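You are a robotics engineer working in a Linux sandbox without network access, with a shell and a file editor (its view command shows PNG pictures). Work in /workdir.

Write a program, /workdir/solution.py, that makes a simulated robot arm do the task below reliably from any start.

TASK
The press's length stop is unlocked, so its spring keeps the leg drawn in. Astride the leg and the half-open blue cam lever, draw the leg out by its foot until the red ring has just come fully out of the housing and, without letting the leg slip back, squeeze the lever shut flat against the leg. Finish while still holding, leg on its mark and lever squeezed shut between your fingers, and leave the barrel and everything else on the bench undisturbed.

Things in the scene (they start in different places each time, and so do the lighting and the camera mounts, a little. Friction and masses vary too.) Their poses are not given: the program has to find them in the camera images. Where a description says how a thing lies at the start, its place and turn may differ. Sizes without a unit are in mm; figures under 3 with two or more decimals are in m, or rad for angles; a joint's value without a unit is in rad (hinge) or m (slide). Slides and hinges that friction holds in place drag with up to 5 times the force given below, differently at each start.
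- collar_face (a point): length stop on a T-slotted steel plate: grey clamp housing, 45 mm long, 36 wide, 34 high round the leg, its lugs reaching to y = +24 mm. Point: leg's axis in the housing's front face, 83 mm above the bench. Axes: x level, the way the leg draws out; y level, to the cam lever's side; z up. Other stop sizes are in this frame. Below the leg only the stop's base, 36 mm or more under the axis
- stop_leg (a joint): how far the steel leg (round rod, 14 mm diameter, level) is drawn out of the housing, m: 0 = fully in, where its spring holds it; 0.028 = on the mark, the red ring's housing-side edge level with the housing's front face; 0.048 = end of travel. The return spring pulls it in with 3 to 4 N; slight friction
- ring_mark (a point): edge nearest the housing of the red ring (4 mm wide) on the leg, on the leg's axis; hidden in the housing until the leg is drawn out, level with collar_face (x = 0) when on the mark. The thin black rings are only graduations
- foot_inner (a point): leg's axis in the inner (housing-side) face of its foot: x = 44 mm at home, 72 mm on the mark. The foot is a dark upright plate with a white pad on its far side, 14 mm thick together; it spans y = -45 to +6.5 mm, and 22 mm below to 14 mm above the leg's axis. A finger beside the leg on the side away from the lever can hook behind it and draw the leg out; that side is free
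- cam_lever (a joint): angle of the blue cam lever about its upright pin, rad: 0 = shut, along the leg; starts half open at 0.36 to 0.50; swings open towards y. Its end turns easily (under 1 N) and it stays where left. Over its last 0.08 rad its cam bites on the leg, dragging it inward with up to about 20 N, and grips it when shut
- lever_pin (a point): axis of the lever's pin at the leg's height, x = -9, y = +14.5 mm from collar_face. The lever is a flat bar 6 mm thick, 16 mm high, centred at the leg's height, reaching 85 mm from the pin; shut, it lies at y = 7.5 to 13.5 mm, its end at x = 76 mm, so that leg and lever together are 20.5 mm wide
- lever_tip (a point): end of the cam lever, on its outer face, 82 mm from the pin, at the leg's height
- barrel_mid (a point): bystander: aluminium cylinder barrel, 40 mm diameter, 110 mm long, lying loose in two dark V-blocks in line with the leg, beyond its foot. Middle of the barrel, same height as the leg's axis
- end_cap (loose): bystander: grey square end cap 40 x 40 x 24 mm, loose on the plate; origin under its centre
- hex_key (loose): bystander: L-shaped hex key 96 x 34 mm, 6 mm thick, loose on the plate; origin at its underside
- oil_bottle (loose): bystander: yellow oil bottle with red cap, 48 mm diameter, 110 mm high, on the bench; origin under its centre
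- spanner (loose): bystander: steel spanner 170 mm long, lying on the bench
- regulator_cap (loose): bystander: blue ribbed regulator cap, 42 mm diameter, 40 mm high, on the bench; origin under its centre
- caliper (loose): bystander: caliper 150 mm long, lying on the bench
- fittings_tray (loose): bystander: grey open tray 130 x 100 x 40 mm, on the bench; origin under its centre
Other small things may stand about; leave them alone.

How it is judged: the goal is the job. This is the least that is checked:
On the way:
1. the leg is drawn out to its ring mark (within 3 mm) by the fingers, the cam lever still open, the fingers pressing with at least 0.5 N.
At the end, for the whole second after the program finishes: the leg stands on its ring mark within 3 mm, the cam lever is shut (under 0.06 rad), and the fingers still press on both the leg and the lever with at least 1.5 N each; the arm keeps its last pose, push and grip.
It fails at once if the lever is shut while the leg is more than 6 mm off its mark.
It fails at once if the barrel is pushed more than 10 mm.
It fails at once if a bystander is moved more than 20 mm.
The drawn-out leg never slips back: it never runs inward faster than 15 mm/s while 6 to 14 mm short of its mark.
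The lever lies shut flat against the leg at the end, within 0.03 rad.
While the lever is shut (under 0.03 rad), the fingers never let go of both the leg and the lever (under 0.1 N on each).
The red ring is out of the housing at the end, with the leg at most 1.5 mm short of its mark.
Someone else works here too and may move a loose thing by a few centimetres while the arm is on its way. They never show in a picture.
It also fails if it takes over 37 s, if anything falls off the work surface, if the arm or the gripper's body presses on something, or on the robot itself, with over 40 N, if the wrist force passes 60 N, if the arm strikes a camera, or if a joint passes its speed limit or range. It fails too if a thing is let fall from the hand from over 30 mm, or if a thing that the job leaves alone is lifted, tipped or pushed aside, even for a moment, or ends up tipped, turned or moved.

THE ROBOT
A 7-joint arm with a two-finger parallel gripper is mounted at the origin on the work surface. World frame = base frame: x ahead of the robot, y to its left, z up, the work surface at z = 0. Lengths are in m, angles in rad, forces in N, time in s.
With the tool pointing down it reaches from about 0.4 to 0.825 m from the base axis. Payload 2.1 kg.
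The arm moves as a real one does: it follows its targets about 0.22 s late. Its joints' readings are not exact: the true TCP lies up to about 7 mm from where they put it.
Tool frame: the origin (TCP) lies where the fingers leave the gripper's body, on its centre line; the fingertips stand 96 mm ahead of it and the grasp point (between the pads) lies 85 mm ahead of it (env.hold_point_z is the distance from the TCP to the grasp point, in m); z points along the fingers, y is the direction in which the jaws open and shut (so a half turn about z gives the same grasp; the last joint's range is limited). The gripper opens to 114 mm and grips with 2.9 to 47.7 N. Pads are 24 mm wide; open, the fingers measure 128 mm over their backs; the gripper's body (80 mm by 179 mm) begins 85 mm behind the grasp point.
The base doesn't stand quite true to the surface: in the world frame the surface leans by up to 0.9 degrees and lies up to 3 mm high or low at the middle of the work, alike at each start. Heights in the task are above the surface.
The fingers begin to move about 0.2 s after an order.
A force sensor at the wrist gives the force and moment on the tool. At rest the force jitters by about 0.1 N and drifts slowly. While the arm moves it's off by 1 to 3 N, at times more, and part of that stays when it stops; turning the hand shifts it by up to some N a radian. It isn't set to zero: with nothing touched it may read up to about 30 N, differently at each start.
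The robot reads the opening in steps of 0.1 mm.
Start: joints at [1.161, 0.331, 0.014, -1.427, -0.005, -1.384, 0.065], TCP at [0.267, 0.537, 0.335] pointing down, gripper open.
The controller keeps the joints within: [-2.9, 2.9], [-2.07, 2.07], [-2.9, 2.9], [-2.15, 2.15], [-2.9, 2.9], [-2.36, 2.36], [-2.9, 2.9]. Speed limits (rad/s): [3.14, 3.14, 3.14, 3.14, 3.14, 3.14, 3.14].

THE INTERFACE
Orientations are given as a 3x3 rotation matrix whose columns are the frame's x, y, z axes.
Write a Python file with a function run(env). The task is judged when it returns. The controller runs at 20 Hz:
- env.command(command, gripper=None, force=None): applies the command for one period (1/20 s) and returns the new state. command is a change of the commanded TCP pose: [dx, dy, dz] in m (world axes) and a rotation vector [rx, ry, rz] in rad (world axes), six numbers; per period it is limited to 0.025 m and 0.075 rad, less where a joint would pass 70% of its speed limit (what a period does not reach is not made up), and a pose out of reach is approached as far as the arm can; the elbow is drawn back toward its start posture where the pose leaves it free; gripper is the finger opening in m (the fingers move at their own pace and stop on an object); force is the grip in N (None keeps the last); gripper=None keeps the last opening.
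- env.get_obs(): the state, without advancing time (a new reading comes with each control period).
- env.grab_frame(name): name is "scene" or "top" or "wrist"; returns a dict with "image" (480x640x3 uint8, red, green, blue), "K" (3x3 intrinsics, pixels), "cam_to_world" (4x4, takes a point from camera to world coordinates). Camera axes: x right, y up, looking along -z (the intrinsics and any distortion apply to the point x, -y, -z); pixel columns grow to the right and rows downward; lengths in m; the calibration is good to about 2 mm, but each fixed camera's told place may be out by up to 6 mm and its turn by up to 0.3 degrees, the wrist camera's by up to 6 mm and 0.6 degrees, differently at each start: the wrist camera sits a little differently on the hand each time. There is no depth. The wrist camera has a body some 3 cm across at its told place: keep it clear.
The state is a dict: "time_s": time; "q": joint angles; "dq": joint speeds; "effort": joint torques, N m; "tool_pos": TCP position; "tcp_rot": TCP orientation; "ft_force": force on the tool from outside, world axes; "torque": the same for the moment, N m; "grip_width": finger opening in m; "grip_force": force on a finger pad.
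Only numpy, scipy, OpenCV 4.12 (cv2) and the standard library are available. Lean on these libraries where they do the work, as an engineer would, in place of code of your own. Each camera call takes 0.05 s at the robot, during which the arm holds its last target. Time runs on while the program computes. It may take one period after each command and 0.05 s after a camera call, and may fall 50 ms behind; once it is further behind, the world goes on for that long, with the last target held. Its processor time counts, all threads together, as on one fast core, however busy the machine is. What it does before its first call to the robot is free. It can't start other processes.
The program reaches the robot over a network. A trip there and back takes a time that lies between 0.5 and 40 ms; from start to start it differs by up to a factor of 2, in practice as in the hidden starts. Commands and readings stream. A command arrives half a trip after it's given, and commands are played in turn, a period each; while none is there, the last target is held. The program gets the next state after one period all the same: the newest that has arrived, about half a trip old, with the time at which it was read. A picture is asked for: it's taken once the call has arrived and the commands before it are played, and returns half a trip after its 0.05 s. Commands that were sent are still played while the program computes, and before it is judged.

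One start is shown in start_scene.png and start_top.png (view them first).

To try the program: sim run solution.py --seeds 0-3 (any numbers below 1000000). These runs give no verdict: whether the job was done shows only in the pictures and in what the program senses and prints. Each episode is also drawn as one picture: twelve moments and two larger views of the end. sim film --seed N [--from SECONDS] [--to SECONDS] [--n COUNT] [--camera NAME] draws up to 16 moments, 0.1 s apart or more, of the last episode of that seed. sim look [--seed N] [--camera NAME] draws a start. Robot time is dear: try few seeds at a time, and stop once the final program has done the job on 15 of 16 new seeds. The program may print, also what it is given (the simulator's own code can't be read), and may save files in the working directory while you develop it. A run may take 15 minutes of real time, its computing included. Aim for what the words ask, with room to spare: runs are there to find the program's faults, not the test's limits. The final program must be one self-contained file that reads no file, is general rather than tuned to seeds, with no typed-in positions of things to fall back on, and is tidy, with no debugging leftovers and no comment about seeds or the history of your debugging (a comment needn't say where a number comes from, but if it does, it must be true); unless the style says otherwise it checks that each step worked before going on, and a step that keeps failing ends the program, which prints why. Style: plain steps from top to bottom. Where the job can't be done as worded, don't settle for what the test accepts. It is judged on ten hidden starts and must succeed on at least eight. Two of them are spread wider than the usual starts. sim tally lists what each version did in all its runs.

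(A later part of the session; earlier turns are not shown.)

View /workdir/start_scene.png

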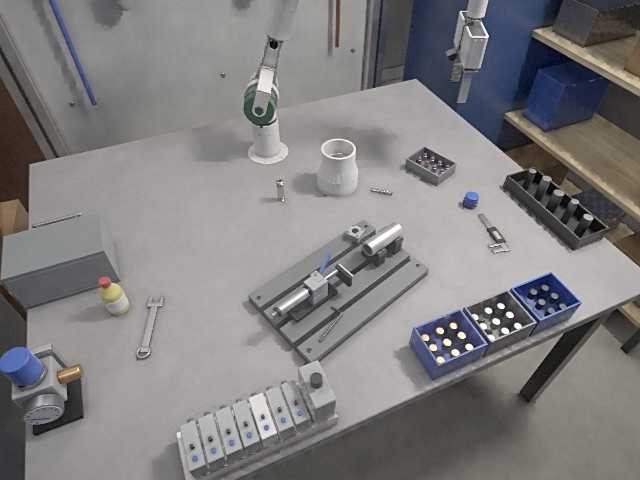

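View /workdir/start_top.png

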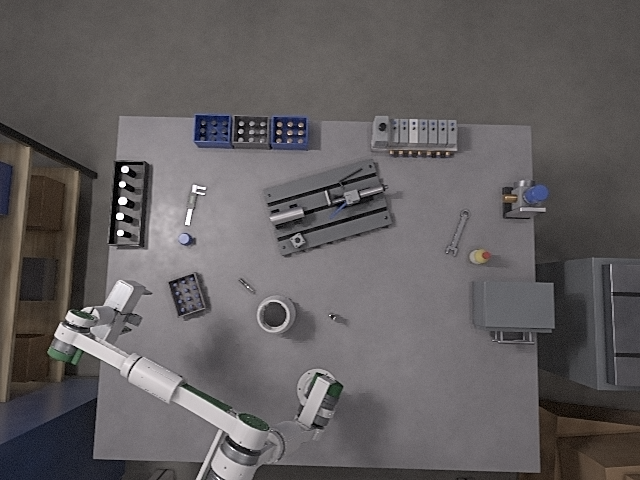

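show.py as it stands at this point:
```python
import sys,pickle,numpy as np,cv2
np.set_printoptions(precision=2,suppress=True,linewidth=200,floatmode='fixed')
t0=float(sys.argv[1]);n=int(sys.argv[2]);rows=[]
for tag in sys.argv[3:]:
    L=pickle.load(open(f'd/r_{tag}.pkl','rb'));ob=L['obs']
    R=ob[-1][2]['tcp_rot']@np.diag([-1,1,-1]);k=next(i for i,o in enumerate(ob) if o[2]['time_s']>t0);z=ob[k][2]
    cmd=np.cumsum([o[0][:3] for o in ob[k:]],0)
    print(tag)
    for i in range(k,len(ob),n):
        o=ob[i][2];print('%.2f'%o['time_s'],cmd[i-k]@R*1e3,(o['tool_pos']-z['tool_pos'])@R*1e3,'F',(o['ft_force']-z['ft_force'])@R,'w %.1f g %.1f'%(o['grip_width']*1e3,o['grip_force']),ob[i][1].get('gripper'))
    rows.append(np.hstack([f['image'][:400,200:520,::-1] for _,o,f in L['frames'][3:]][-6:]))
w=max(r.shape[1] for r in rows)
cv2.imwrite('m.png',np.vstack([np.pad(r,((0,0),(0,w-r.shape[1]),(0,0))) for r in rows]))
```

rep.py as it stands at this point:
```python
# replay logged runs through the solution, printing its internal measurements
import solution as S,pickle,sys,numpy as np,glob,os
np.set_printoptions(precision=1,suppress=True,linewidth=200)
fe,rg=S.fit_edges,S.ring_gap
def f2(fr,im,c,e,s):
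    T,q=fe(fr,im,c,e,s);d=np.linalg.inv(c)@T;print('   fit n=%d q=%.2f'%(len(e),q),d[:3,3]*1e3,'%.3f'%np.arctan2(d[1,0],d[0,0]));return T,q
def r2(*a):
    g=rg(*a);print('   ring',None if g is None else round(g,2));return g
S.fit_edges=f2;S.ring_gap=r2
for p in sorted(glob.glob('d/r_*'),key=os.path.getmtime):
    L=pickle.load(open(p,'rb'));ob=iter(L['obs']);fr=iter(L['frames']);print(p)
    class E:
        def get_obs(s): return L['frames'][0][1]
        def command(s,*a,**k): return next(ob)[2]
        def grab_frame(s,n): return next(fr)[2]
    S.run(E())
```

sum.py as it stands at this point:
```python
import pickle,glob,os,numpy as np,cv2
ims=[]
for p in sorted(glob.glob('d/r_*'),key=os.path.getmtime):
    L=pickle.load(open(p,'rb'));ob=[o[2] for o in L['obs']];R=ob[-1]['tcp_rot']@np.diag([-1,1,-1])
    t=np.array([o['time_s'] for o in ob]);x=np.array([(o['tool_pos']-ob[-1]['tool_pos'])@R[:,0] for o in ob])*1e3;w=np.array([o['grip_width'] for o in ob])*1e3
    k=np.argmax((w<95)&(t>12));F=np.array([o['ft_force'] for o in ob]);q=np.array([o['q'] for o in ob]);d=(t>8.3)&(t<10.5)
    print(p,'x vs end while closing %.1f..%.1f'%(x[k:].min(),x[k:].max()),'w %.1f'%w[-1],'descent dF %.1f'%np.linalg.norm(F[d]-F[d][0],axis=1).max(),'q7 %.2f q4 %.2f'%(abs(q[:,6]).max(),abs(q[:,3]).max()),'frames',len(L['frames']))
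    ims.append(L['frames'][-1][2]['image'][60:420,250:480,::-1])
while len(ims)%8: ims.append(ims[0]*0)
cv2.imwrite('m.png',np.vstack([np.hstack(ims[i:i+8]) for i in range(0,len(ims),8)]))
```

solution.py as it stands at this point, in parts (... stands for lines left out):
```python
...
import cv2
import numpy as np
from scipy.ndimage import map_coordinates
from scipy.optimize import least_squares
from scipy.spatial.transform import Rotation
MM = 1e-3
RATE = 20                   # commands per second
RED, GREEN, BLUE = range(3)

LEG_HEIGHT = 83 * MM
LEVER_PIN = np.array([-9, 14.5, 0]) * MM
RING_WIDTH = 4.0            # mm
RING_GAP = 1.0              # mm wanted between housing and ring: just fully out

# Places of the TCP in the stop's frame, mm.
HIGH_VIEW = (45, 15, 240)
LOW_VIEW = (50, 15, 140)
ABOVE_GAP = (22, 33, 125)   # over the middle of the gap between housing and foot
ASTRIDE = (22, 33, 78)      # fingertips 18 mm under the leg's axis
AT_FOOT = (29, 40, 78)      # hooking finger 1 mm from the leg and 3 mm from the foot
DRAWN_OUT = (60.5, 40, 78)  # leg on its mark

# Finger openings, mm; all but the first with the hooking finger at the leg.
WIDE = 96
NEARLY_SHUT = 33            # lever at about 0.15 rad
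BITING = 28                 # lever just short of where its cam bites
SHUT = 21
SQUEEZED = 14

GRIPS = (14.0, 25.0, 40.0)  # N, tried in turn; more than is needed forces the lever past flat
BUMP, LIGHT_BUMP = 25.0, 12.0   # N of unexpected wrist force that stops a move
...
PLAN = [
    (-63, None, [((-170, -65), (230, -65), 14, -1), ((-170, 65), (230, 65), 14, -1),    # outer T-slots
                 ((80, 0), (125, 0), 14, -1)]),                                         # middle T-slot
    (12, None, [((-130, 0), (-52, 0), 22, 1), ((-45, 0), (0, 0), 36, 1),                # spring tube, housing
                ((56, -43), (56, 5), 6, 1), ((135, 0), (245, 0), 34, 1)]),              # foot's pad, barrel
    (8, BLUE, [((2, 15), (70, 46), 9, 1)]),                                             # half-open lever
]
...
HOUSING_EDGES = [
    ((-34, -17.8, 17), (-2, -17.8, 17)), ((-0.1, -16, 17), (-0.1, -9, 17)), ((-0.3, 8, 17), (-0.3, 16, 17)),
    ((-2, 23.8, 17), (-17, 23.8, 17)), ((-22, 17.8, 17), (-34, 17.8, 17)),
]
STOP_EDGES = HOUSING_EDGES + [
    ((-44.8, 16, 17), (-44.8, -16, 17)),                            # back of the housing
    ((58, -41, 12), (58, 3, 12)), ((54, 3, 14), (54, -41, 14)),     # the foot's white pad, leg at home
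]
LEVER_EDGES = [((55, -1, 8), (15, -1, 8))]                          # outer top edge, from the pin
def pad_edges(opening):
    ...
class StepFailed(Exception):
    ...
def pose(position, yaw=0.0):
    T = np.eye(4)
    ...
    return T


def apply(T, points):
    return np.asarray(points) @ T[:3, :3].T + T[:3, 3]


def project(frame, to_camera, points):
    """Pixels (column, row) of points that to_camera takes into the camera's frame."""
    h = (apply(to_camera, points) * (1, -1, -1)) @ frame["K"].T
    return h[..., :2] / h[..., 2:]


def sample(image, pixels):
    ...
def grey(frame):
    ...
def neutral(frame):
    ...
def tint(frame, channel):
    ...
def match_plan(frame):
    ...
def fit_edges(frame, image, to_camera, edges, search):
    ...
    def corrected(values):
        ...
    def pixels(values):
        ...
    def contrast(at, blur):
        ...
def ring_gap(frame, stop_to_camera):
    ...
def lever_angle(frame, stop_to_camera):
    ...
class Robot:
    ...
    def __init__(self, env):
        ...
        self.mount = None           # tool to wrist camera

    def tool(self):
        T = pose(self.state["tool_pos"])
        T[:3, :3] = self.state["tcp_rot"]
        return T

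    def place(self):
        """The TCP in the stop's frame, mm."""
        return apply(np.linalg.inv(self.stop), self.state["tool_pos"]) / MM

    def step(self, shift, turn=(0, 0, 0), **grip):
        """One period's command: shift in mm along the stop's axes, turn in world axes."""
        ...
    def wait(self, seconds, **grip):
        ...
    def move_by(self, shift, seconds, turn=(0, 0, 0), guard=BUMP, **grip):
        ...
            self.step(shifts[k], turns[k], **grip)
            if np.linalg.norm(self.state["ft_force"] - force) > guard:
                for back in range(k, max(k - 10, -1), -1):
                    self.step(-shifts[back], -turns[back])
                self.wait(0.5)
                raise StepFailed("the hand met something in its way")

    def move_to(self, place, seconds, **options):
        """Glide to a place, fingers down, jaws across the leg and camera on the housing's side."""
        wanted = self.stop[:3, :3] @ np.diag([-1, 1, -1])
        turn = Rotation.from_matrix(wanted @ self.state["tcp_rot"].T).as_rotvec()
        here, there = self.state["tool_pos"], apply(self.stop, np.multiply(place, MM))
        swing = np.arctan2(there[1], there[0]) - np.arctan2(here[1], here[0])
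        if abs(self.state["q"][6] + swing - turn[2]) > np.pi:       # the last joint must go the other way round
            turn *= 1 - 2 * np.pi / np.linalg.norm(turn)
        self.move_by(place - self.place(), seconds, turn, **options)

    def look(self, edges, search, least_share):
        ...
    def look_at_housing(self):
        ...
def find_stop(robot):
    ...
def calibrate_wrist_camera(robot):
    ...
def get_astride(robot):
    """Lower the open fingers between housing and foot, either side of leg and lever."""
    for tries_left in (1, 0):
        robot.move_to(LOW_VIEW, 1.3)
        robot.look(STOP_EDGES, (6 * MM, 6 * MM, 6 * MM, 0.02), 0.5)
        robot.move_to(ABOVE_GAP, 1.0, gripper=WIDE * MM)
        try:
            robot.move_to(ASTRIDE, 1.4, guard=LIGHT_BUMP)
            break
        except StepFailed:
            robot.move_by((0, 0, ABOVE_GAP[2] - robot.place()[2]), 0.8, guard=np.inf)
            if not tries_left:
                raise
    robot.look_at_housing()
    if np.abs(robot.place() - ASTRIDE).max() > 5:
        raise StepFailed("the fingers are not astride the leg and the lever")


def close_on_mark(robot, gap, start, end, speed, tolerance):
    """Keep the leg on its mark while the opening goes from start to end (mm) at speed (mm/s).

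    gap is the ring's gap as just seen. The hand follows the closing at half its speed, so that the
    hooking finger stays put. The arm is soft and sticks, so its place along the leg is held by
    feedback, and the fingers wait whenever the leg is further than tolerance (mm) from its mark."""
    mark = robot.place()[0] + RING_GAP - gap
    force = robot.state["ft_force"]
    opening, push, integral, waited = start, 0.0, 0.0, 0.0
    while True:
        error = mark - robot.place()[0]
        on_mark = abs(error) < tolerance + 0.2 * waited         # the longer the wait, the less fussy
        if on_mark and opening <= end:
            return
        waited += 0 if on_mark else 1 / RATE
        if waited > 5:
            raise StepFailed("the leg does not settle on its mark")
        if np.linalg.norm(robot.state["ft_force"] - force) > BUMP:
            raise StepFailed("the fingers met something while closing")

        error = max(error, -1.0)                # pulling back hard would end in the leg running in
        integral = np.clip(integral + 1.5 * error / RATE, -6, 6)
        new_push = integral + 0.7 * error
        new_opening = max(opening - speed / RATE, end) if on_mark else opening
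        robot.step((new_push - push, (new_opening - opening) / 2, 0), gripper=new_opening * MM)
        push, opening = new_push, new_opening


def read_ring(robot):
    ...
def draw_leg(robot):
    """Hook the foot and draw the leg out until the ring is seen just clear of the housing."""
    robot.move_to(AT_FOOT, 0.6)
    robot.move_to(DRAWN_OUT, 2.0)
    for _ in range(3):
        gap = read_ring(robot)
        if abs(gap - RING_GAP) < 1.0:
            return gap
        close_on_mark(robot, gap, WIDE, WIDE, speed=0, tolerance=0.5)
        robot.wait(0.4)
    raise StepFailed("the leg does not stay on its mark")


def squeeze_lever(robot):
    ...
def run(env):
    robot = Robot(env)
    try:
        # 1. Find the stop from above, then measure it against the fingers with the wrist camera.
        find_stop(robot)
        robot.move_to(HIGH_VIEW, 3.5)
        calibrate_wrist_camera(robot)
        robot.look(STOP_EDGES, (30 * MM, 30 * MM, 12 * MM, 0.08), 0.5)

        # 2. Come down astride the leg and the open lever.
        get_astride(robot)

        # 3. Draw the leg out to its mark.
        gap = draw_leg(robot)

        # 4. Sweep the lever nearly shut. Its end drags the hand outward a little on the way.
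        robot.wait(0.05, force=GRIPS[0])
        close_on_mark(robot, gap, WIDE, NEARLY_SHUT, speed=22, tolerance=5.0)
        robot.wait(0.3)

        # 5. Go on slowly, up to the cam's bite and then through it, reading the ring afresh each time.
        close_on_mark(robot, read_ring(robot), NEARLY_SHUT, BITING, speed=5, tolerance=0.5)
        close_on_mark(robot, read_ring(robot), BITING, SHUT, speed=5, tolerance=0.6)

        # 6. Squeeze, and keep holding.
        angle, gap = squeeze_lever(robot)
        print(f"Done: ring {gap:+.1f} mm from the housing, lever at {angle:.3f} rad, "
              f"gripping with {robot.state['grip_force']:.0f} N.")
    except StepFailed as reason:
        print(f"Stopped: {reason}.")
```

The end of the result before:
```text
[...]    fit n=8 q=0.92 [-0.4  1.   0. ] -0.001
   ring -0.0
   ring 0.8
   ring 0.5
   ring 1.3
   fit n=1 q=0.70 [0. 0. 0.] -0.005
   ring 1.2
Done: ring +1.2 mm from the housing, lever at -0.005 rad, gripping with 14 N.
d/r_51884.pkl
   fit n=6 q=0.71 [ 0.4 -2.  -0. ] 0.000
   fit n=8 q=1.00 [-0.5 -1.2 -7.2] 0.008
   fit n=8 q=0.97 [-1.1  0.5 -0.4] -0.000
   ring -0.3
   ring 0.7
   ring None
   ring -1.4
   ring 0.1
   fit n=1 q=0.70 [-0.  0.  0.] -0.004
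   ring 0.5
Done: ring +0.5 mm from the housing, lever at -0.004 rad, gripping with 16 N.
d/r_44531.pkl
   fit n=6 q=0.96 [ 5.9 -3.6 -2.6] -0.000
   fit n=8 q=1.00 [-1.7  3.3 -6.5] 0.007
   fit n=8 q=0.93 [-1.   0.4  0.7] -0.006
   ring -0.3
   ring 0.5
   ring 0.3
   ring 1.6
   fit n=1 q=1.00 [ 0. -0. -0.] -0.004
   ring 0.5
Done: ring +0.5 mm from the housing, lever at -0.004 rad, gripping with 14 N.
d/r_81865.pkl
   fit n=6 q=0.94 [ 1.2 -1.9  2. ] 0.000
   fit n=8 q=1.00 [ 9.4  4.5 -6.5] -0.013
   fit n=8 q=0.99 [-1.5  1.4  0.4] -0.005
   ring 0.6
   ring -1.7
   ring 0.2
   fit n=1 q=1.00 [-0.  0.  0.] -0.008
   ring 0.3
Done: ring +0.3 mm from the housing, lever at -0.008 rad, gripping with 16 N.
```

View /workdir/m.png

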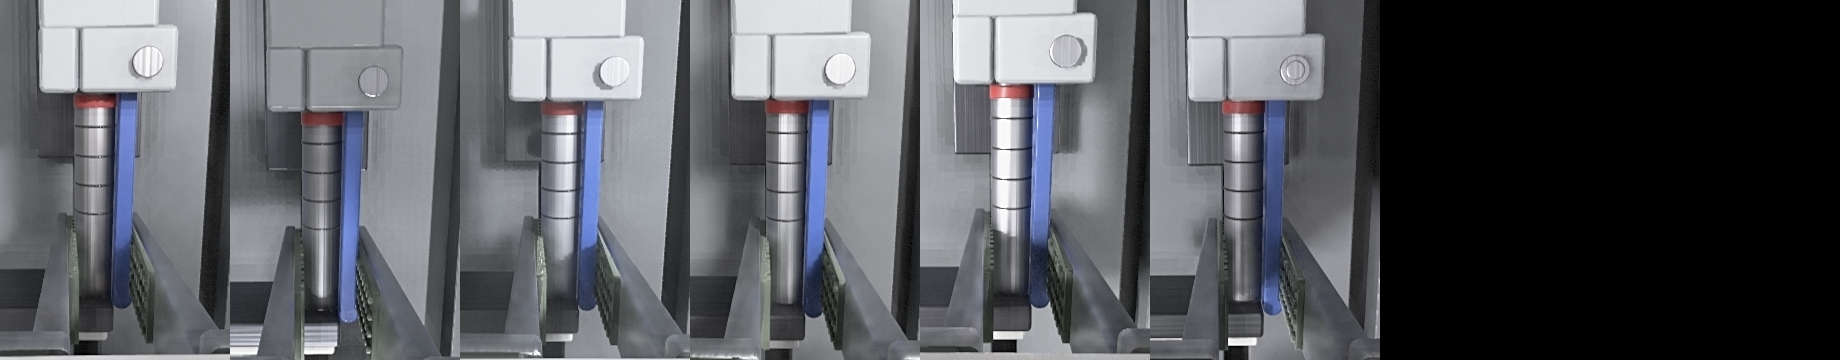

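```bash
cd /workdir; python3 show.py 16.2 2 51884 | head -50;  python3 show.py 15.6 2 81865 | head -28; python3 - <<'E'
import pickle,cv2,numpy as np
L=pickle.load(open('d/r_51884.pkl','rb'))
cv2.imwrite('m.png',np.hstack([cv2.resize(L['frames'][k][2]['image'][240:440,250:540,::-1],None,fx=2.2,fy=2.2,interpolation=cv2.INTER_CUBIC) for k in (6,7,8)]))
E
sim film --seed 201 --from 17.0 --to 19.25 --n 16 --camera wrist
```

View /workdir/m.png

```text
51884
16.23 [ 0.26 -0.55  0.00] [0.00 0.00 0.00] F [0.00 0.00 0.00] w 82.4 g 1.7 0.0773000000000001
16.32 [ 0.76 -1.65  0.01] [-0.40 -1.13 -0.04] F [-0.04 -0.09  0.24] w 80.1 g 1.7 0.07510000000000011
16.43 [ 1.04 -2.75  0.02] [-0.43 -2.27 -0.03] F [-0.04 -0.27  0.12] w 78.0 g 1.7 0.07290000000000012
16.52 [ 1.12 -3.85  0.03] [-0.43 -3.39 -0.01] F [-0.19  0.06  0.06] w 75.8 g 1.8 0.07070000000000014
16.62 [ 1.22 -4.95  0.03] [-0.35 -4.48 -0.01] F [-0.06 -0.06  0.30] w 73.5 g 1.9 0.06850000000000014
16.73 [ 1.30 -6.05  0.04] [-0.37 -5.58 -0.01] F [-0.39  0.14  0.02] w 71.4 g 2.0 0.06630000000000015
16.82 [ 1.37 -7.15  0.04] [-0.32 -6.68 -0.01] F [-0.55  0.18  0.00] w 69.2 g 2.1 0.06410000000000017
16.93 [ 1.47 -8.25  0.05] [-0.27 -7.77 -0.01] F [-0.88  0.48  0.08] w 66.9 g 2.1 0.06190000000000016
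17.02 [ 1.55 -9.35  0.05] [-0.23 -8.90  0.00] F [-1.12  0.17 -0.47] w 64.8 g 2.2 0.05970000000000016
17.12 [  1.59 -10.45   0.06] [-0.21 -9.96 -0.00] F [-0.81  0.29 -0.24] w 62.6 g 2.2 0.057500000000000155
17.23 [  1.67 -11.55   0.06] [ -0.18 -11.06  -0.01] F [-0.91  0.08 -0.13] w 60.3 g 2.2 0.055300000000000155
17.32 [  1.72 -12.65   0.07] [ -0.16 -12.18   0.01] F [-0.90  0.39 -0.22] w 58.2 g 2.2 0.053100000000000154
17.43 [  1.76 -13.75   0.07] [ -0.09 -13.23   0.00] F [-0.86  0.72 -0.18] w 56.0 g 2.8 0.050900000000000147
17.52 [  1.55 -14.85   0.07] [  0.66 -14.30   0.00] F [ 0.09  0.60 -0.23] w 53.8 g 3.1 0.048700000000000146
17.62 [  0.88 -15.95   0.07] [  1.45 -15.39   0.02] F [ 0.68  0.54 -0.09] w 51.6 g 3.2 0.046500000000000145
17.73 [  0.54 -17.05   0.07] [  2.02 -16.46   0.01] F [ 0.72  0.01 -0.53] w 49.4 g 3.2 0.04430000000000014
17.82 [  0.39 -18.15   0.07] [  2.19 -17.55  -0.01] F [ 1.69 -0.02 -0.72] w 47.2 g 2.9 0.04210000000000014
17.93 [  0.24 -19.25   0.07] [  2.20 -18.68   0.02] F [ 1.31  0.03 -0.27] w 45.0 g 2.8 0.03990000000000014
18.02 [  0.09 -20.35   0.08] [  2.25 -19.83   0.04] F [ 1.35  0.16 -0.64] w 42.8 g 2.8 0.03770000000000013
18.12 [ -0.06 -21.45   0.08] [  2.23 -20.94   0.03] F [ 1.58  0.33 -0.13] w 40.6 g 2.7 0.03550000000000013
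18.23 [ -0.21 -22.55   0.08] [  2.13 -22.05   0.03] F [ 1.91  0.45 -0.63] w 38.4 g 2.5 0.03330000000000013
18.32 [ -0.28 -22.70   0.08] [  1.30 -23.17   0.03] F [ 1.52  0.26 -0.67] w 36.2 g 2.4 None
18.43 [ -0.28 -22.70   0.08] [ -0.03 -24.19   0.03] F [ 0.98 -0.31 -1.58] w 34.0 g 2.1 None
18.52 [ -0.28 -22.70   0.08] [ -3.45 -24.71   0.05] F [ 1.25 -0.70 -2.93] w 33.1 g 1.3 None
18.69 [ -0.15 -22.70   0.08] [ -6.14 -24.89   0.04] F [-0.76 -0.30 -2.92] w 33.0 g 2.1 None
18.79 [  0.67 -22.70   0.09] [ -5.53 -24.87   0.02] F [-0.62 -0.48 -3.26] w 33.0 g 2.2 None
18.89 [  1.77 -22.70   0.10] [ -3.92 -24.87   0.04] F [-1.00 -0.27 -3.04] w 33.0 g 2.2 None
18.99 [  2.59 -22.70   0.11] [ -2.71 -24.86   0.03] F [-0.92 -0.32 -2.67] w 33.0 g 2.1 None
19.09 [  2.72 -22.70   0.11] [ -2.16 -24.85   0.07] F [-0.95 -0.12 -2.98] w 33.0 g 2.2 None
19.19 [  2.72 -22.70   0.11] [ -1.79 -24.84   0.08] F [-1.17  0.12 -3.20] w 33.0 g 2.3 None
19.29 [  2.72 -22.70   0.11] [ -1.73 -24.85   0.09] F [-1.37 -0.02 -3.21] w 33.0 g 2.3 None
19.39 [  2.72 -22.70   0.11] [ -1.68 -24.85   0.09] F [-1.40 -0.02 -3.18] w 33.0 g 2.4 None
19.49 [  2.72 -22.70   0.11] [ -1.65 -24.84   0.11] F [-1.57 -0.25 -3.13] w 33.0 g 2.4 None
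19.59 [  2.72 -22.70   0.11] [ -1.64 -24.84   0.10] F [-1.61 -0.05 -2.97] w 33.0 g 2.4 None
19.76 [  4.58 -22.70   0.14] [ -1.55 -24.86   0.11] F [-1.71 -0.19 -2.81] w 33.0 g 2.5 0.033
19.86 [  4.93 -22.70   0.14] [ -1.56 -24.85   0.11] F [-1.81 -0.09 -2.79] w 33.0 g 2.5 0.033
19.96 [  5.16 -22.70   0.14] [ -1.39 -24.86   0.13] F [-2.24 -0.16 -2.90] w 33.0 g 2.7 0.033
20.06 [  5.40 -22.70   0.15] [ -1.28 -24.85   0.11] F [-2.60  0.06 -2.85] w 33.0 g 2.8 0.033
20.16 [  5.68 -22.70   0.15] [ -1.20 -24.86   0.11] F [-2.84 -0.01 -2.74] w 33.0 g 2.9 0.033
20.26 [  5.94 -22.70   0.15] [ -1.17 -24.86   0.12] F [-2.94  0.07 -2.64] w 33.0 g 2.9 0.033
20.36 [  6.20 -22.70   0.15] [ -1.10 -24.84   0.13] F [-3.15  0.14 -2.59] w 33.0 g 3.0 0.033
20.46 [  6.44 -22.70   0.16] [ -1.07 -24.85   0.13] F [-3.23  0.04 -2.74] w 33.0 g 3.0 0.033
20.56 [  6.68 -22.70   0.16] [ -1.04 -24.86   0.15] F [-3.48  0.14 -2.56] w 33.0 g 3.1 0.033
20.66 [  6.93 -22.70   0.16] [ -1.03 -24.85   0.14] F [-3.58  0.10 -2.56] w 33.0 g 3.1 0.033
20.76 [  7.19 -22.70   0.17] [ -0.94 -24.87   0.14] F [-3.76  0.06 -2.60] w 33.0 g 3.2 0.033
20.86 [  7.40 -22.70   0.17] [ -0.65 -24.85   0.19] F [-4.10  0.08 -2.44] w 33.0 g 3.5 0.033
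20.96 [  7.42 -22.70   0.17] [ -0.67 -24.85   0.15] F [-4.06  0.15 -2.78] w 33.0 g 3.4 0.033
21.06 [  7.62 -22.70   0.17] [ -0.56 -24.83   0.16] F [-3.90  0.11 -2.84] w 33.0 g 3.4 0.033
21.16 [  7.82 -22.70   0.17] [ -0.59 -24.85   0.17] F [-4.12  0.23 -2.85] w 33.0 g 3.4 0.033
81865
15.61 [ 0.16 -0.55  0.00] [0.00 0.00 0.00] F [0.00 0.00 0.00] w 77.1 g 1.7 0.07180000000000013
15.71 [ 0.35 -1.65  0.01] [-0.04 -1.09  0.03] F [-0.25 -0.08 -0.29] w 74.8 g 1.8 0.06960000000000013
15.81 [ 0.43 -2.75  0.01] [-0.02 -2.18  0.04] F [-0.36 -0.28 -0.31] w 72.6 g 1.8 0.06740000000000015
15.91 [ 0.49 -3.85  0.01] [ 0.03 -3.27  0.02] F [-0.32 -0.69 -0.65] w 70.5 g 1.9 0.06520000000000016
16.01 [ 0.54 -4.95  0.01] [ 0.07 -4.38  0.04] F [-0.57 -0.37 -0.95] w 68.2 g 2.0 0.06300000000000017
16.11 [ 0.63 -6.04  0.02] [ 0.14 -5.47  0.05] F [-0.85 -0.87 -0.99] w 66.0 g 2.0 0.06080000000000016
16.21 [ 0.72 -7.14  0.02] [ 0.15 -6.55  0.04] F [-1.09 -0.57 -1.02] w 63.9 g 2.1 0.05860000000000016
16.31 [ 0.79 -8.24  0.02] [ 0.19 -7.67  0.07] F [-1.14 -0.50 -1.38] w 61.6 g 2.2 0.05640000000000016
16.41 [ 0.79 -9.34  0.03] [ 0.44 -8.72  0.07] F [-0.48 -0.66 -1.46] w 59.4 g 3.0 0.05420000000000015
16.51 [  0.36 -10.45   0.02] [ 1.39 -9.80  0.09] F [ 0.13 -0.15 -1.45] w 57.3 g 3.1 0.05200000000000015
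16.61 [ -0.30 -11.55   0.02] [  2.19 -10.89   0.08] F [ 1.27 -0.02 -1.70] w 55.1 g 3.3 0.04980000000000015
16.71 [ -0.44 -12.65   0.02] [  2.19 -12.02   0.09] F [ 1.86 -0.02 -1.26] w 52.8 g 2.7 0.04760000000000014
16.81 [ -0.58 -13.76   0.02] [  2.16 -13.10   0.06] F [ 1.43 -0.08 -1.80] w 50.7 g 2.6 0.04540000000000014
16.91 [ -0.72 -14.86   0.02] [  2.06 -14.21   0.08] F [ 1.31 -0.37 -1.86] w 48.5 g 2.5 0.04320000000000014
17.01 [ -0.86 -15.96   0.02] [  1.68 -15.31   0.07] F [ 1.42 -0.25 -1.65] w 46.2 g 2.5 0.041000000000000134
17.11 [ -0.75 -17.06   0.02] [  1.07 -16.40   0.03] F [ 1.48  0.05 -1.93] w 44.1 g 2.5 0.03880000000000013
17.21 [ -0.31 -18.15   0.03] [  0.45 -17.51   0.04] F [ 1.56 -0.34 -2.07] w 41.9 g 2.4 0.03660000000000013
17.31 [  0.39 -19.25   0.04] [ -1.32 -18.57   0.04] F [ 1.22 -1.20 -2.91] w 39.6 g 1.8 0.034400000000000125
17.41 [  2.44 -19.93   0.06] [ -2.30 -19.65   0.02] F [-0.02 -0.69 -3.24] w 37.5 g 2.6 0.033
17.51 [  2.44 -19.93   0.06] [ -2.19 -20.69   0.03] F [ 0.10 -0.95 -3.80] w 35.3 g 2.7 None
17.61 [  2.44 -19.93   0.06] [ -1.79 -21.54   0.04] F [-0.98 -0.84 -3.96] w 33.5 g 2.7 None
17.71 [  2.44 -19.93   0.06] [ -1.63 -21.78   0.08] F [-1.84 -0.83 -4.26] w 33.1 g 2.7 None
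17.88 [  4.67 -19.91   0.08] [ -1.56 -21.80   0.09] F [-2.33 -0.88 -4.41] w 33.0 g 2.7 0.033
17.98 [  5.00 -19.91   0.09] [ -1.07 -21.79   0.10] F [-2.08 -0.84 -4.36] w 33.0 g 2.8 0.033
18.07 [  4.78 -19.91   0.09] [ -0.67 -21.80   0.12] F [-2.87 -0.96 -4.43] w 33.0 g 2.9 0.033
18.18 [  4.97 -19.91   0.09] [ -0.59 -21.83   0.14] F [-3.12 -1.09 -4.48] w 33.0 g 2.9 0.033
18.27 [  5.22 -19.91   0.09] [ -0.60 -21.81   0.12] F [-3.21 -0.98 -4.39] w 33.0 g 2.9 0.033
picture: /workdir/pics/part_0_201.png
Exception ignored on flushing sys.stdout:
BrokenPipeError: [Errno 32] Broken pipe
```

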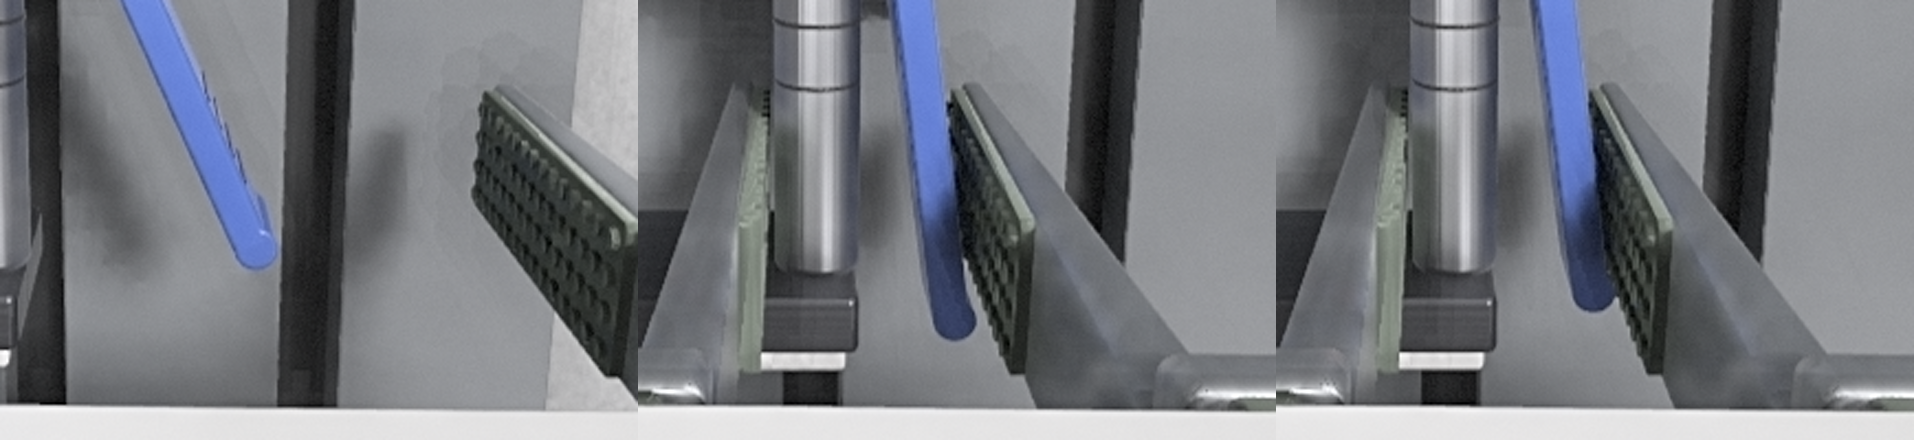

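```bash
cd /workdir; python3 - <<'E'
s=open('solution.py').read()
def R(a,b):
    global s
    assert s.count(a)==1,a
    s=s.replace(a,b)
a=s.index('# Places of the TCP');b=s.index('# Finger openings')
s=s[:a]+'''LEVER_REACH = 82.0          # mm from the pin to where the finger pushes the lever
HALF_PAD, FINGER_THICKNESS = 12.0, 7.0      # mm

# Poses of the hand in the stop's frame: the TCP's place in mm, and the turn about z.
HIGH_VIEW = (45, 15, 240, 0)
LOW_VIEW = (50, 15, 140, 0)

# Places of the hook, the finger corner that bears on the foot, taken at the TCP's height; mm.
ABOVE_GAP = (34, -21, 125)  # finger over the middle of the gap between housing and foot
ASTRIDE = (34, -21, 78)     # fingertips 18 mm under the leg's axis
AT_FOOT = (41, -15, 78)     # finger 1 mm from the leg and 3 mm from the foot
DRAWN_OUT = (73, -15, 78)   # leg on its mark

'''+s[b:]
R("RING_GAP = 1.0              # mm wanted between housing and ring: just fully out\n\n","RING_GAP = 1.0              # mm wanted between housing and ring: just fully out\n")
R('''def project(''','''def hand_for(hook, opening):
    """Pose of the hand that puts the hook at a place, for an opening in mm.

    The lever's end moves outward as it shuts and would drag a sticking pad along, and the leg with
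    it. So the open hand is turned, and straightens as it closes: the far pad then follows the lever's arc."""
    swing = np.clip(opening - SHUT, 0, LEVER_REACH * np.sin(0.55))
    setback = LEVER_REACH - np.sqrt(LEVER_REACH ** 2 - swing ** 2)
    yaw = np.arcsin(setback / (SHUT + swing + FINGER_THICKNESS))
    return np.r_[apply(pose(hook, yaw), (-HALF_PAD, opening / 2 + FINGER_THICKNESS, 0)), yaw]


def project(''')
a=s.index('    def place(');b=s.index('    def step(')
s=s[:a]+'''    def hook(self):
        """The hook's place in the stop's frame, mm."""
        corner = (-HALF_PAD * MM, -self.state["grip_width"] / 2 - FINGER_THICKNESS * MM, 0)
        return apply(np.linalg.inv(self.stop) @ self.tool(), corner) / MM

'''+s[b:]
a=s.index('    def move_to(');b=s.index('    def look(')
s=s[:a]+'''    def move_to(self, hand, seconds, **options):
        """Glide to a pose of the hand: fingers down, jaws across the leg, camera on the housing's side."""
        goal = self.stop @ pose(np.multiply(hand[:3], MM), hand[3]) @ np.diag([-1, 1, -1, 1])
        here, there = self.state["tool_pos"], goal[:3, 3]
        turn = Rotation.from_matrix(goal[:3, :3] @ self.state["tcp_rot"].T).as_rotvec()
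        swing = np.arctan2(there[1], there[0]) - np.arctan2(here[1], here[0])
        if abs(self.state["q"][6] + swing - turn[2]) > np.pi:       # the last joint must go the other way round
            turn *= 1 - 2 * np.pi / np.linalg.norm(turn)
        self.move_by((there - here) @ self.stop[:3, :3] / MM, seconds, turn, **options)

'''+s[b:]
R("move_to(ABOVE_GAP, ","move_to(hand_for(ABOVE_GAP, WIDE), ")
R("move_to(ASTRIDE, ","move_to(hand_for(ASTRIDE, WIDE), ")
R("move_to(AT_FOOT, ","move_to(hand_for(AT_FOOT, WIDE), ")
R("move_to(DRAWN_OUT, ","move_to(hand_for(DRAWN_OUT, WIDE), ")
s=s.replace("robot.place()","robot.hook()")
R('''The hand follows the closing at half its speed, so that the
    hooking finger stays put. The arm''','''The hand moves with the closing so that the
    hook stays put. The arm''')
R("error = max(error, -1.0) ","error = max(error, -0.5) ")
R('''        robot.step((new_push - push, (new_opening - opening) / 2, 0), gripper=new_opening * MM)
''','''        change = hand_for((new_push, 0, 0), new_opening) - hand_for((push, 0, 0), opening)
        robot.step(change[:3], (0, 0, change[3]), gripper=new_opening * MM)
''')
R("# 4. Sweep the lever nearly shut. Its end drags the hand outward a little on the way.","# 4. Sweep the lever nearly shut.")
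R("speed=22, tolerance=5.0","speed=18, tolerance=3.0")
open('solution.py','w').write(s)
E
cat > hk.py <<'E'
import pickle,glob,os,numpy as np,cv2,sys
np.set_printoptions(precision=1,suppress=True,linewidth=220)
ims=[]
for p in sorted(glob.glob('d/r_*'),key=os.path.getmtime):
    L=pickle.load(open(p,'rb'));ob=[o[2] for o in L['obs']];R=ob[-1]['tcp_rot']@np.diag([-1,1,-1])
    H=np.array([o['tool_pos']+o['tcp_rot']@[-.012,-o['grip_width']/2-.007,.078] for o in ob]);H=(H-H[-1])@R*1e3;x=H[:,0]
    t=np.array([o['time_s'] for o in ob]);w=np.array([o['grip_width'] for o in ob])*1e3
    k=np.argmax((w<95)&(t>12));F=np.array([o['ft_force'] for o in ob]);q=np.array([o['q'] for o in ob]);d=(t>8.3)&(t<10.5)
    print(p,'hook vs end while closing %.1f..%.1f'%(x[k:].min(),x[k:].max()),'fastest in %.0f mm/s'%-(np.diff(x[k:])*20).min(),'w %.1f'%w[-1],'descent dF %.1f'%np.linalg.norm(F[d]-F[d][0],axis=1).max(),'q7 %.2f q4 %.2f'%(abs(q[:,6]).max(),abs(q[:,3]).max()),'frames',len(L['frames']))
    if len(sys.argv)>1: print(' w',w[k-8::5]);print(' x',x[k-8::5]);print(' y',H[k-8::5,1]);print(' Fx',((F-F[d][0])@R)[k-8::5,0])
    ims.append(L['frames'][-1][2]['image'][60:420,250:480,::-1])
while len(ims)%8: ims.append(ims[0]*0)
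cv2.imwrite('m.png',np.vstack([np.hstack(ims[i:i+8]) for i in range(0,len(ims),8)]))
E
rm d/r_*; cat solution.py wrap.txt > dev.py; sim run dev.py --seeds 201,204,5 | grep -v drawn; python3 hk.py v; python3 rep.py | grep -v "n=[68]"; python3 show.py 15 1000 $(ls -tr d/r_* | grep -o '[0-9]*') >/dev/null
```

View /workdir/m.png

```text
seed 201: ran (23.82 s, 0.74 s of it while the program computed)
  peaks (forces smoothed over 0.04 s; joint_speed as a share of its limit): {'wrist_N': 7.73, 'joint_speed': 0.23}
  printed:
    Done: ring +0.5 mm from the housing, lever at -0.001 rad, gripping with 15 N.
    log 51884
seed 204: ran (23.92 s, 0.78 s of it while the program computed)
  peaks (forces smoothed over 0.04 s; joint_speed as a share of its limit): {'wrist_N': 8.23, 'joint_speed': 0.2}
  printed:
    Done: ring +0.4 mm from the housing, lever at -0.007 rad, gripping with 15 N.
    log 81865
seed 5: ran (23.18 s, 0.73 s of it while the program computed)
  peaks (forces smoothed over 0.04 s; joint_speed as a share of its limit): {'wrist_N': 11.27, 'joint_speed': 0.3}
  printed:
    Done: ring +0.3 mm from the housing, lever at -0.010 rad, gripping with 15 N.
    log 33022
3 run
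d/r_33022.pkl hook vs end while closing -0.0..1.4 fastest in 3 mm/s w 19.1 descent dF 0.8 q7 2.25 q4 2.03 frames 9
 w [96.  96.  93.1 88.5 84.1 79.6 75.1 70.6 66.  61.6 57.  52.6 48.1 43.6 39.1 34.5 33.  32.9 31.6 30.5 29.2 27.8 26.7 25.4 24.1 23.  21.8 19.1 19.1]
 x [ 0.3  0.6  1.4  1.4  0.8  0.7  0.7  0.7  0.7  0.7  0.7  0.7  0.5  0.4  0.3  0.2  0.1  0.1  0.1  0.1  0.1  0.1  0.2  0.1  0.1  0.1  0.1 -0.   0. ]
 y [-2.1 -2.1 -2.1 -2.1 -2.1 -2.1 -2.1 -2.1 -2.1 -2.1 -2.1 -2.1 -2.1 -2.2 -2.2 -2.2 -2.2 -2.2 -2.2 -2.2 -2.2 -2.2 -2.2 -2.2 -2.2 -2.2 -1.9  0.   0. ]
 Fx [-4.5 -4.7 -4.3 -3.6 -3.6 -3.8 -3.8 -4.  -4.  -3.9 -4.2 -4.1 -4.1 -4.7 -4.7 -4.6 -4.8 -5.  -5.  -5.1 -5.1 -5.2 -5.6 -5.6 -5.7 -5.9 -6.  -6.4 -6.5]
d/r_51884.pkl hook vs end while closing -0.3..1.4 fastest in 7 mm/s w 18.8 descent dF 1.3 q7 1.81 q4 1.92 frames 10
 w [96.  96.  93.  88.4 83.9 79.5 74.9 70.5 65.9 61.5 56.9 52.5 48.  43.4 39.  34.4 33.  32.4 31.1 30.  28.3 27.4 26.2 24.9 23.6 22.5 21.2 18.8 18.8]
 x [ 0.1  0.3  0.9  1.4  1.3 -0.1 -0.3 -0.3 -0.2 -0.2  0.4  0.4  0.3  0.2  0.2  0.2  0.1  0.1  0.1  0.1  0.1  0.1  0.1  0.   0.1  0.  -0.   0.   0. ]
 y [-2.2 -2.2 -2.3 -2.2 -2.3 -2.5 -2.4 -2.4 -2.4 -2.5 -2.5 -2.5 -2.5 -2.4 -2.5 -2.4 -2.5 -2.4 -2.4 -2.5 -2.4 -2.4 -2.4 -2.4 -2.4 -2.4 -1.6 -0.  -0. ]
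 Fx [-4.4 -4.6 -4.3 -4.2 -3.5 -3.4 -3.4 -4.2 -4.6 -4.  -4.6 -4.5 -4.5 -4.6 -4.8 -4.8 -4.8 -4.8 -5.4 -5.2 -5.5 -5.5 -5.7 -5.9 -5.9 -6.  -6.1 -6.1 -6.1]
d/r_81865.pkl hook vs end while closing -0.2..1.4 fastest in 5 mm/s w 19.4 descent dF 0.6 q7 1.71 q4 1.83 frames 9
 w [96.  96.  93.1 88.5 84.1 79.6 75.1 70.6 66.  61.6 57.1 52.6 48.1 43.6 39.1 34.7 33.  33.  33.  33.  32.6 31.5 30.2 28.7 27.7 26.4 25.3 24.  22.7 21.5 19.4 19.4]
 x [ 0.8  0.9  1.   1.3  1.3  0.5  0.1  0.1  0.1 -0.1  0.2  0.2  0.1  0.  -0.  -0.1 -0.2 -0.2 -0.2 -0.1 -0.1 -0.1  0.1  0.2  0.2  0.2  0.1  0.1  0.1  0.  -0.   0. ]
 y [-1.8 -1.8 -1.8 -1.8 -1.8 -1.8 -1.8 -1.8 -1.8 -1.8 -1.8 -1.7 -1.8 -1.7 -1.8 -1.7 -1.7 -1.7 -1.7 -1.7 -1.7 -1.7 -1.7 -1.7 -1.7 -1.7 -1.7 -1.7 -1.7 -1.2 -0.   0. ]
 Fx [-4.3 -4.3 -4.4 -4.  -3.4 -3.4 -3.6 -4.3 -3.9 -3.8 -4.6 -4.9 -5.1 -5.3 -5.4 -5.7 -5.9 -5.9 -6.7 -7.1 -7.  -7.5 -7.2 -7.1 -7.4 -7.2 -7.7 -7.7 -7.6 -7.9 -7.6 -7.5]
d/r_33022.pkl
   fit n=5 q=0.83 [-0.6 -0.4  0. ] 0.000
   fit n=5 q=0.67 [0.3 0.7 0. ] 0.000
   ring 0.7
   fit n=5 q=0.78 [ 0.3 -0.2 -0. ] 0.000
   ring 0.4
   fit n=5 q=0.75 [0. 0. 0.] 0.000
   ring 0.4
   fit n=5 q=0.69 [ 0.1 -0.1  0. ] 0.000
   fit n=1 q=1.00 [-0. -0.  0.] -0.010
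   ring 0.3
Done: ring +0.3 mm from the housing, lever at -0.010 rad, gripping with 15 N.
d/r_51884.pkl
   fit n=5 q=1.00 [-0.6 -0.8  0. ] -0.000
   fit n=5 q=0.86 [0.2 0.6 0. ] 0.000
   ring -0.0
   fit n=5 q=0.94 [-0.   0.1  0. ] 0.000
   ring 0.8
   fit n=5 q=0.97 [ 0.5 -0.  -0. ] -0.000
   ring 0.6
   fit n=5 q=0.94 [0. 0. 0.] -0.000
   ring 0.7
   fit n=5 q=0.97 [ 0.1 -0.   0. ] -0.000
   fit n=1 q=0.65 [-0. -0.  0.] -0.001
   ring 0.5
Done: ring +0.5 mm from the housing, lever at -0.001 rad, gripping with 15 N.
d/r_81865.pkl
   fit n=5 q=0.89 [-0.6  0.4 -0. ] -0.000
   fit n=5 q=1.00 [0.1 0.1 0. ] -0.000
   ring 1.3
   fit n=5 q=1.00 [ 0.  -0.2  0. ] -0.000
   ring 0.3
   fit n=5 q=0.94 [ 0. -0.  0.] -0.000
   ring 0.5
   fit n=5 q=0.92 [-0. -0.  0.] 0.000
   fit n=1 q=1.00 [-0. -0.  0.] -0.007
   ring 0.4
Done: ring +0.4 mm from the housing, lever at -0.007 rad, gripping with 15 N.
```

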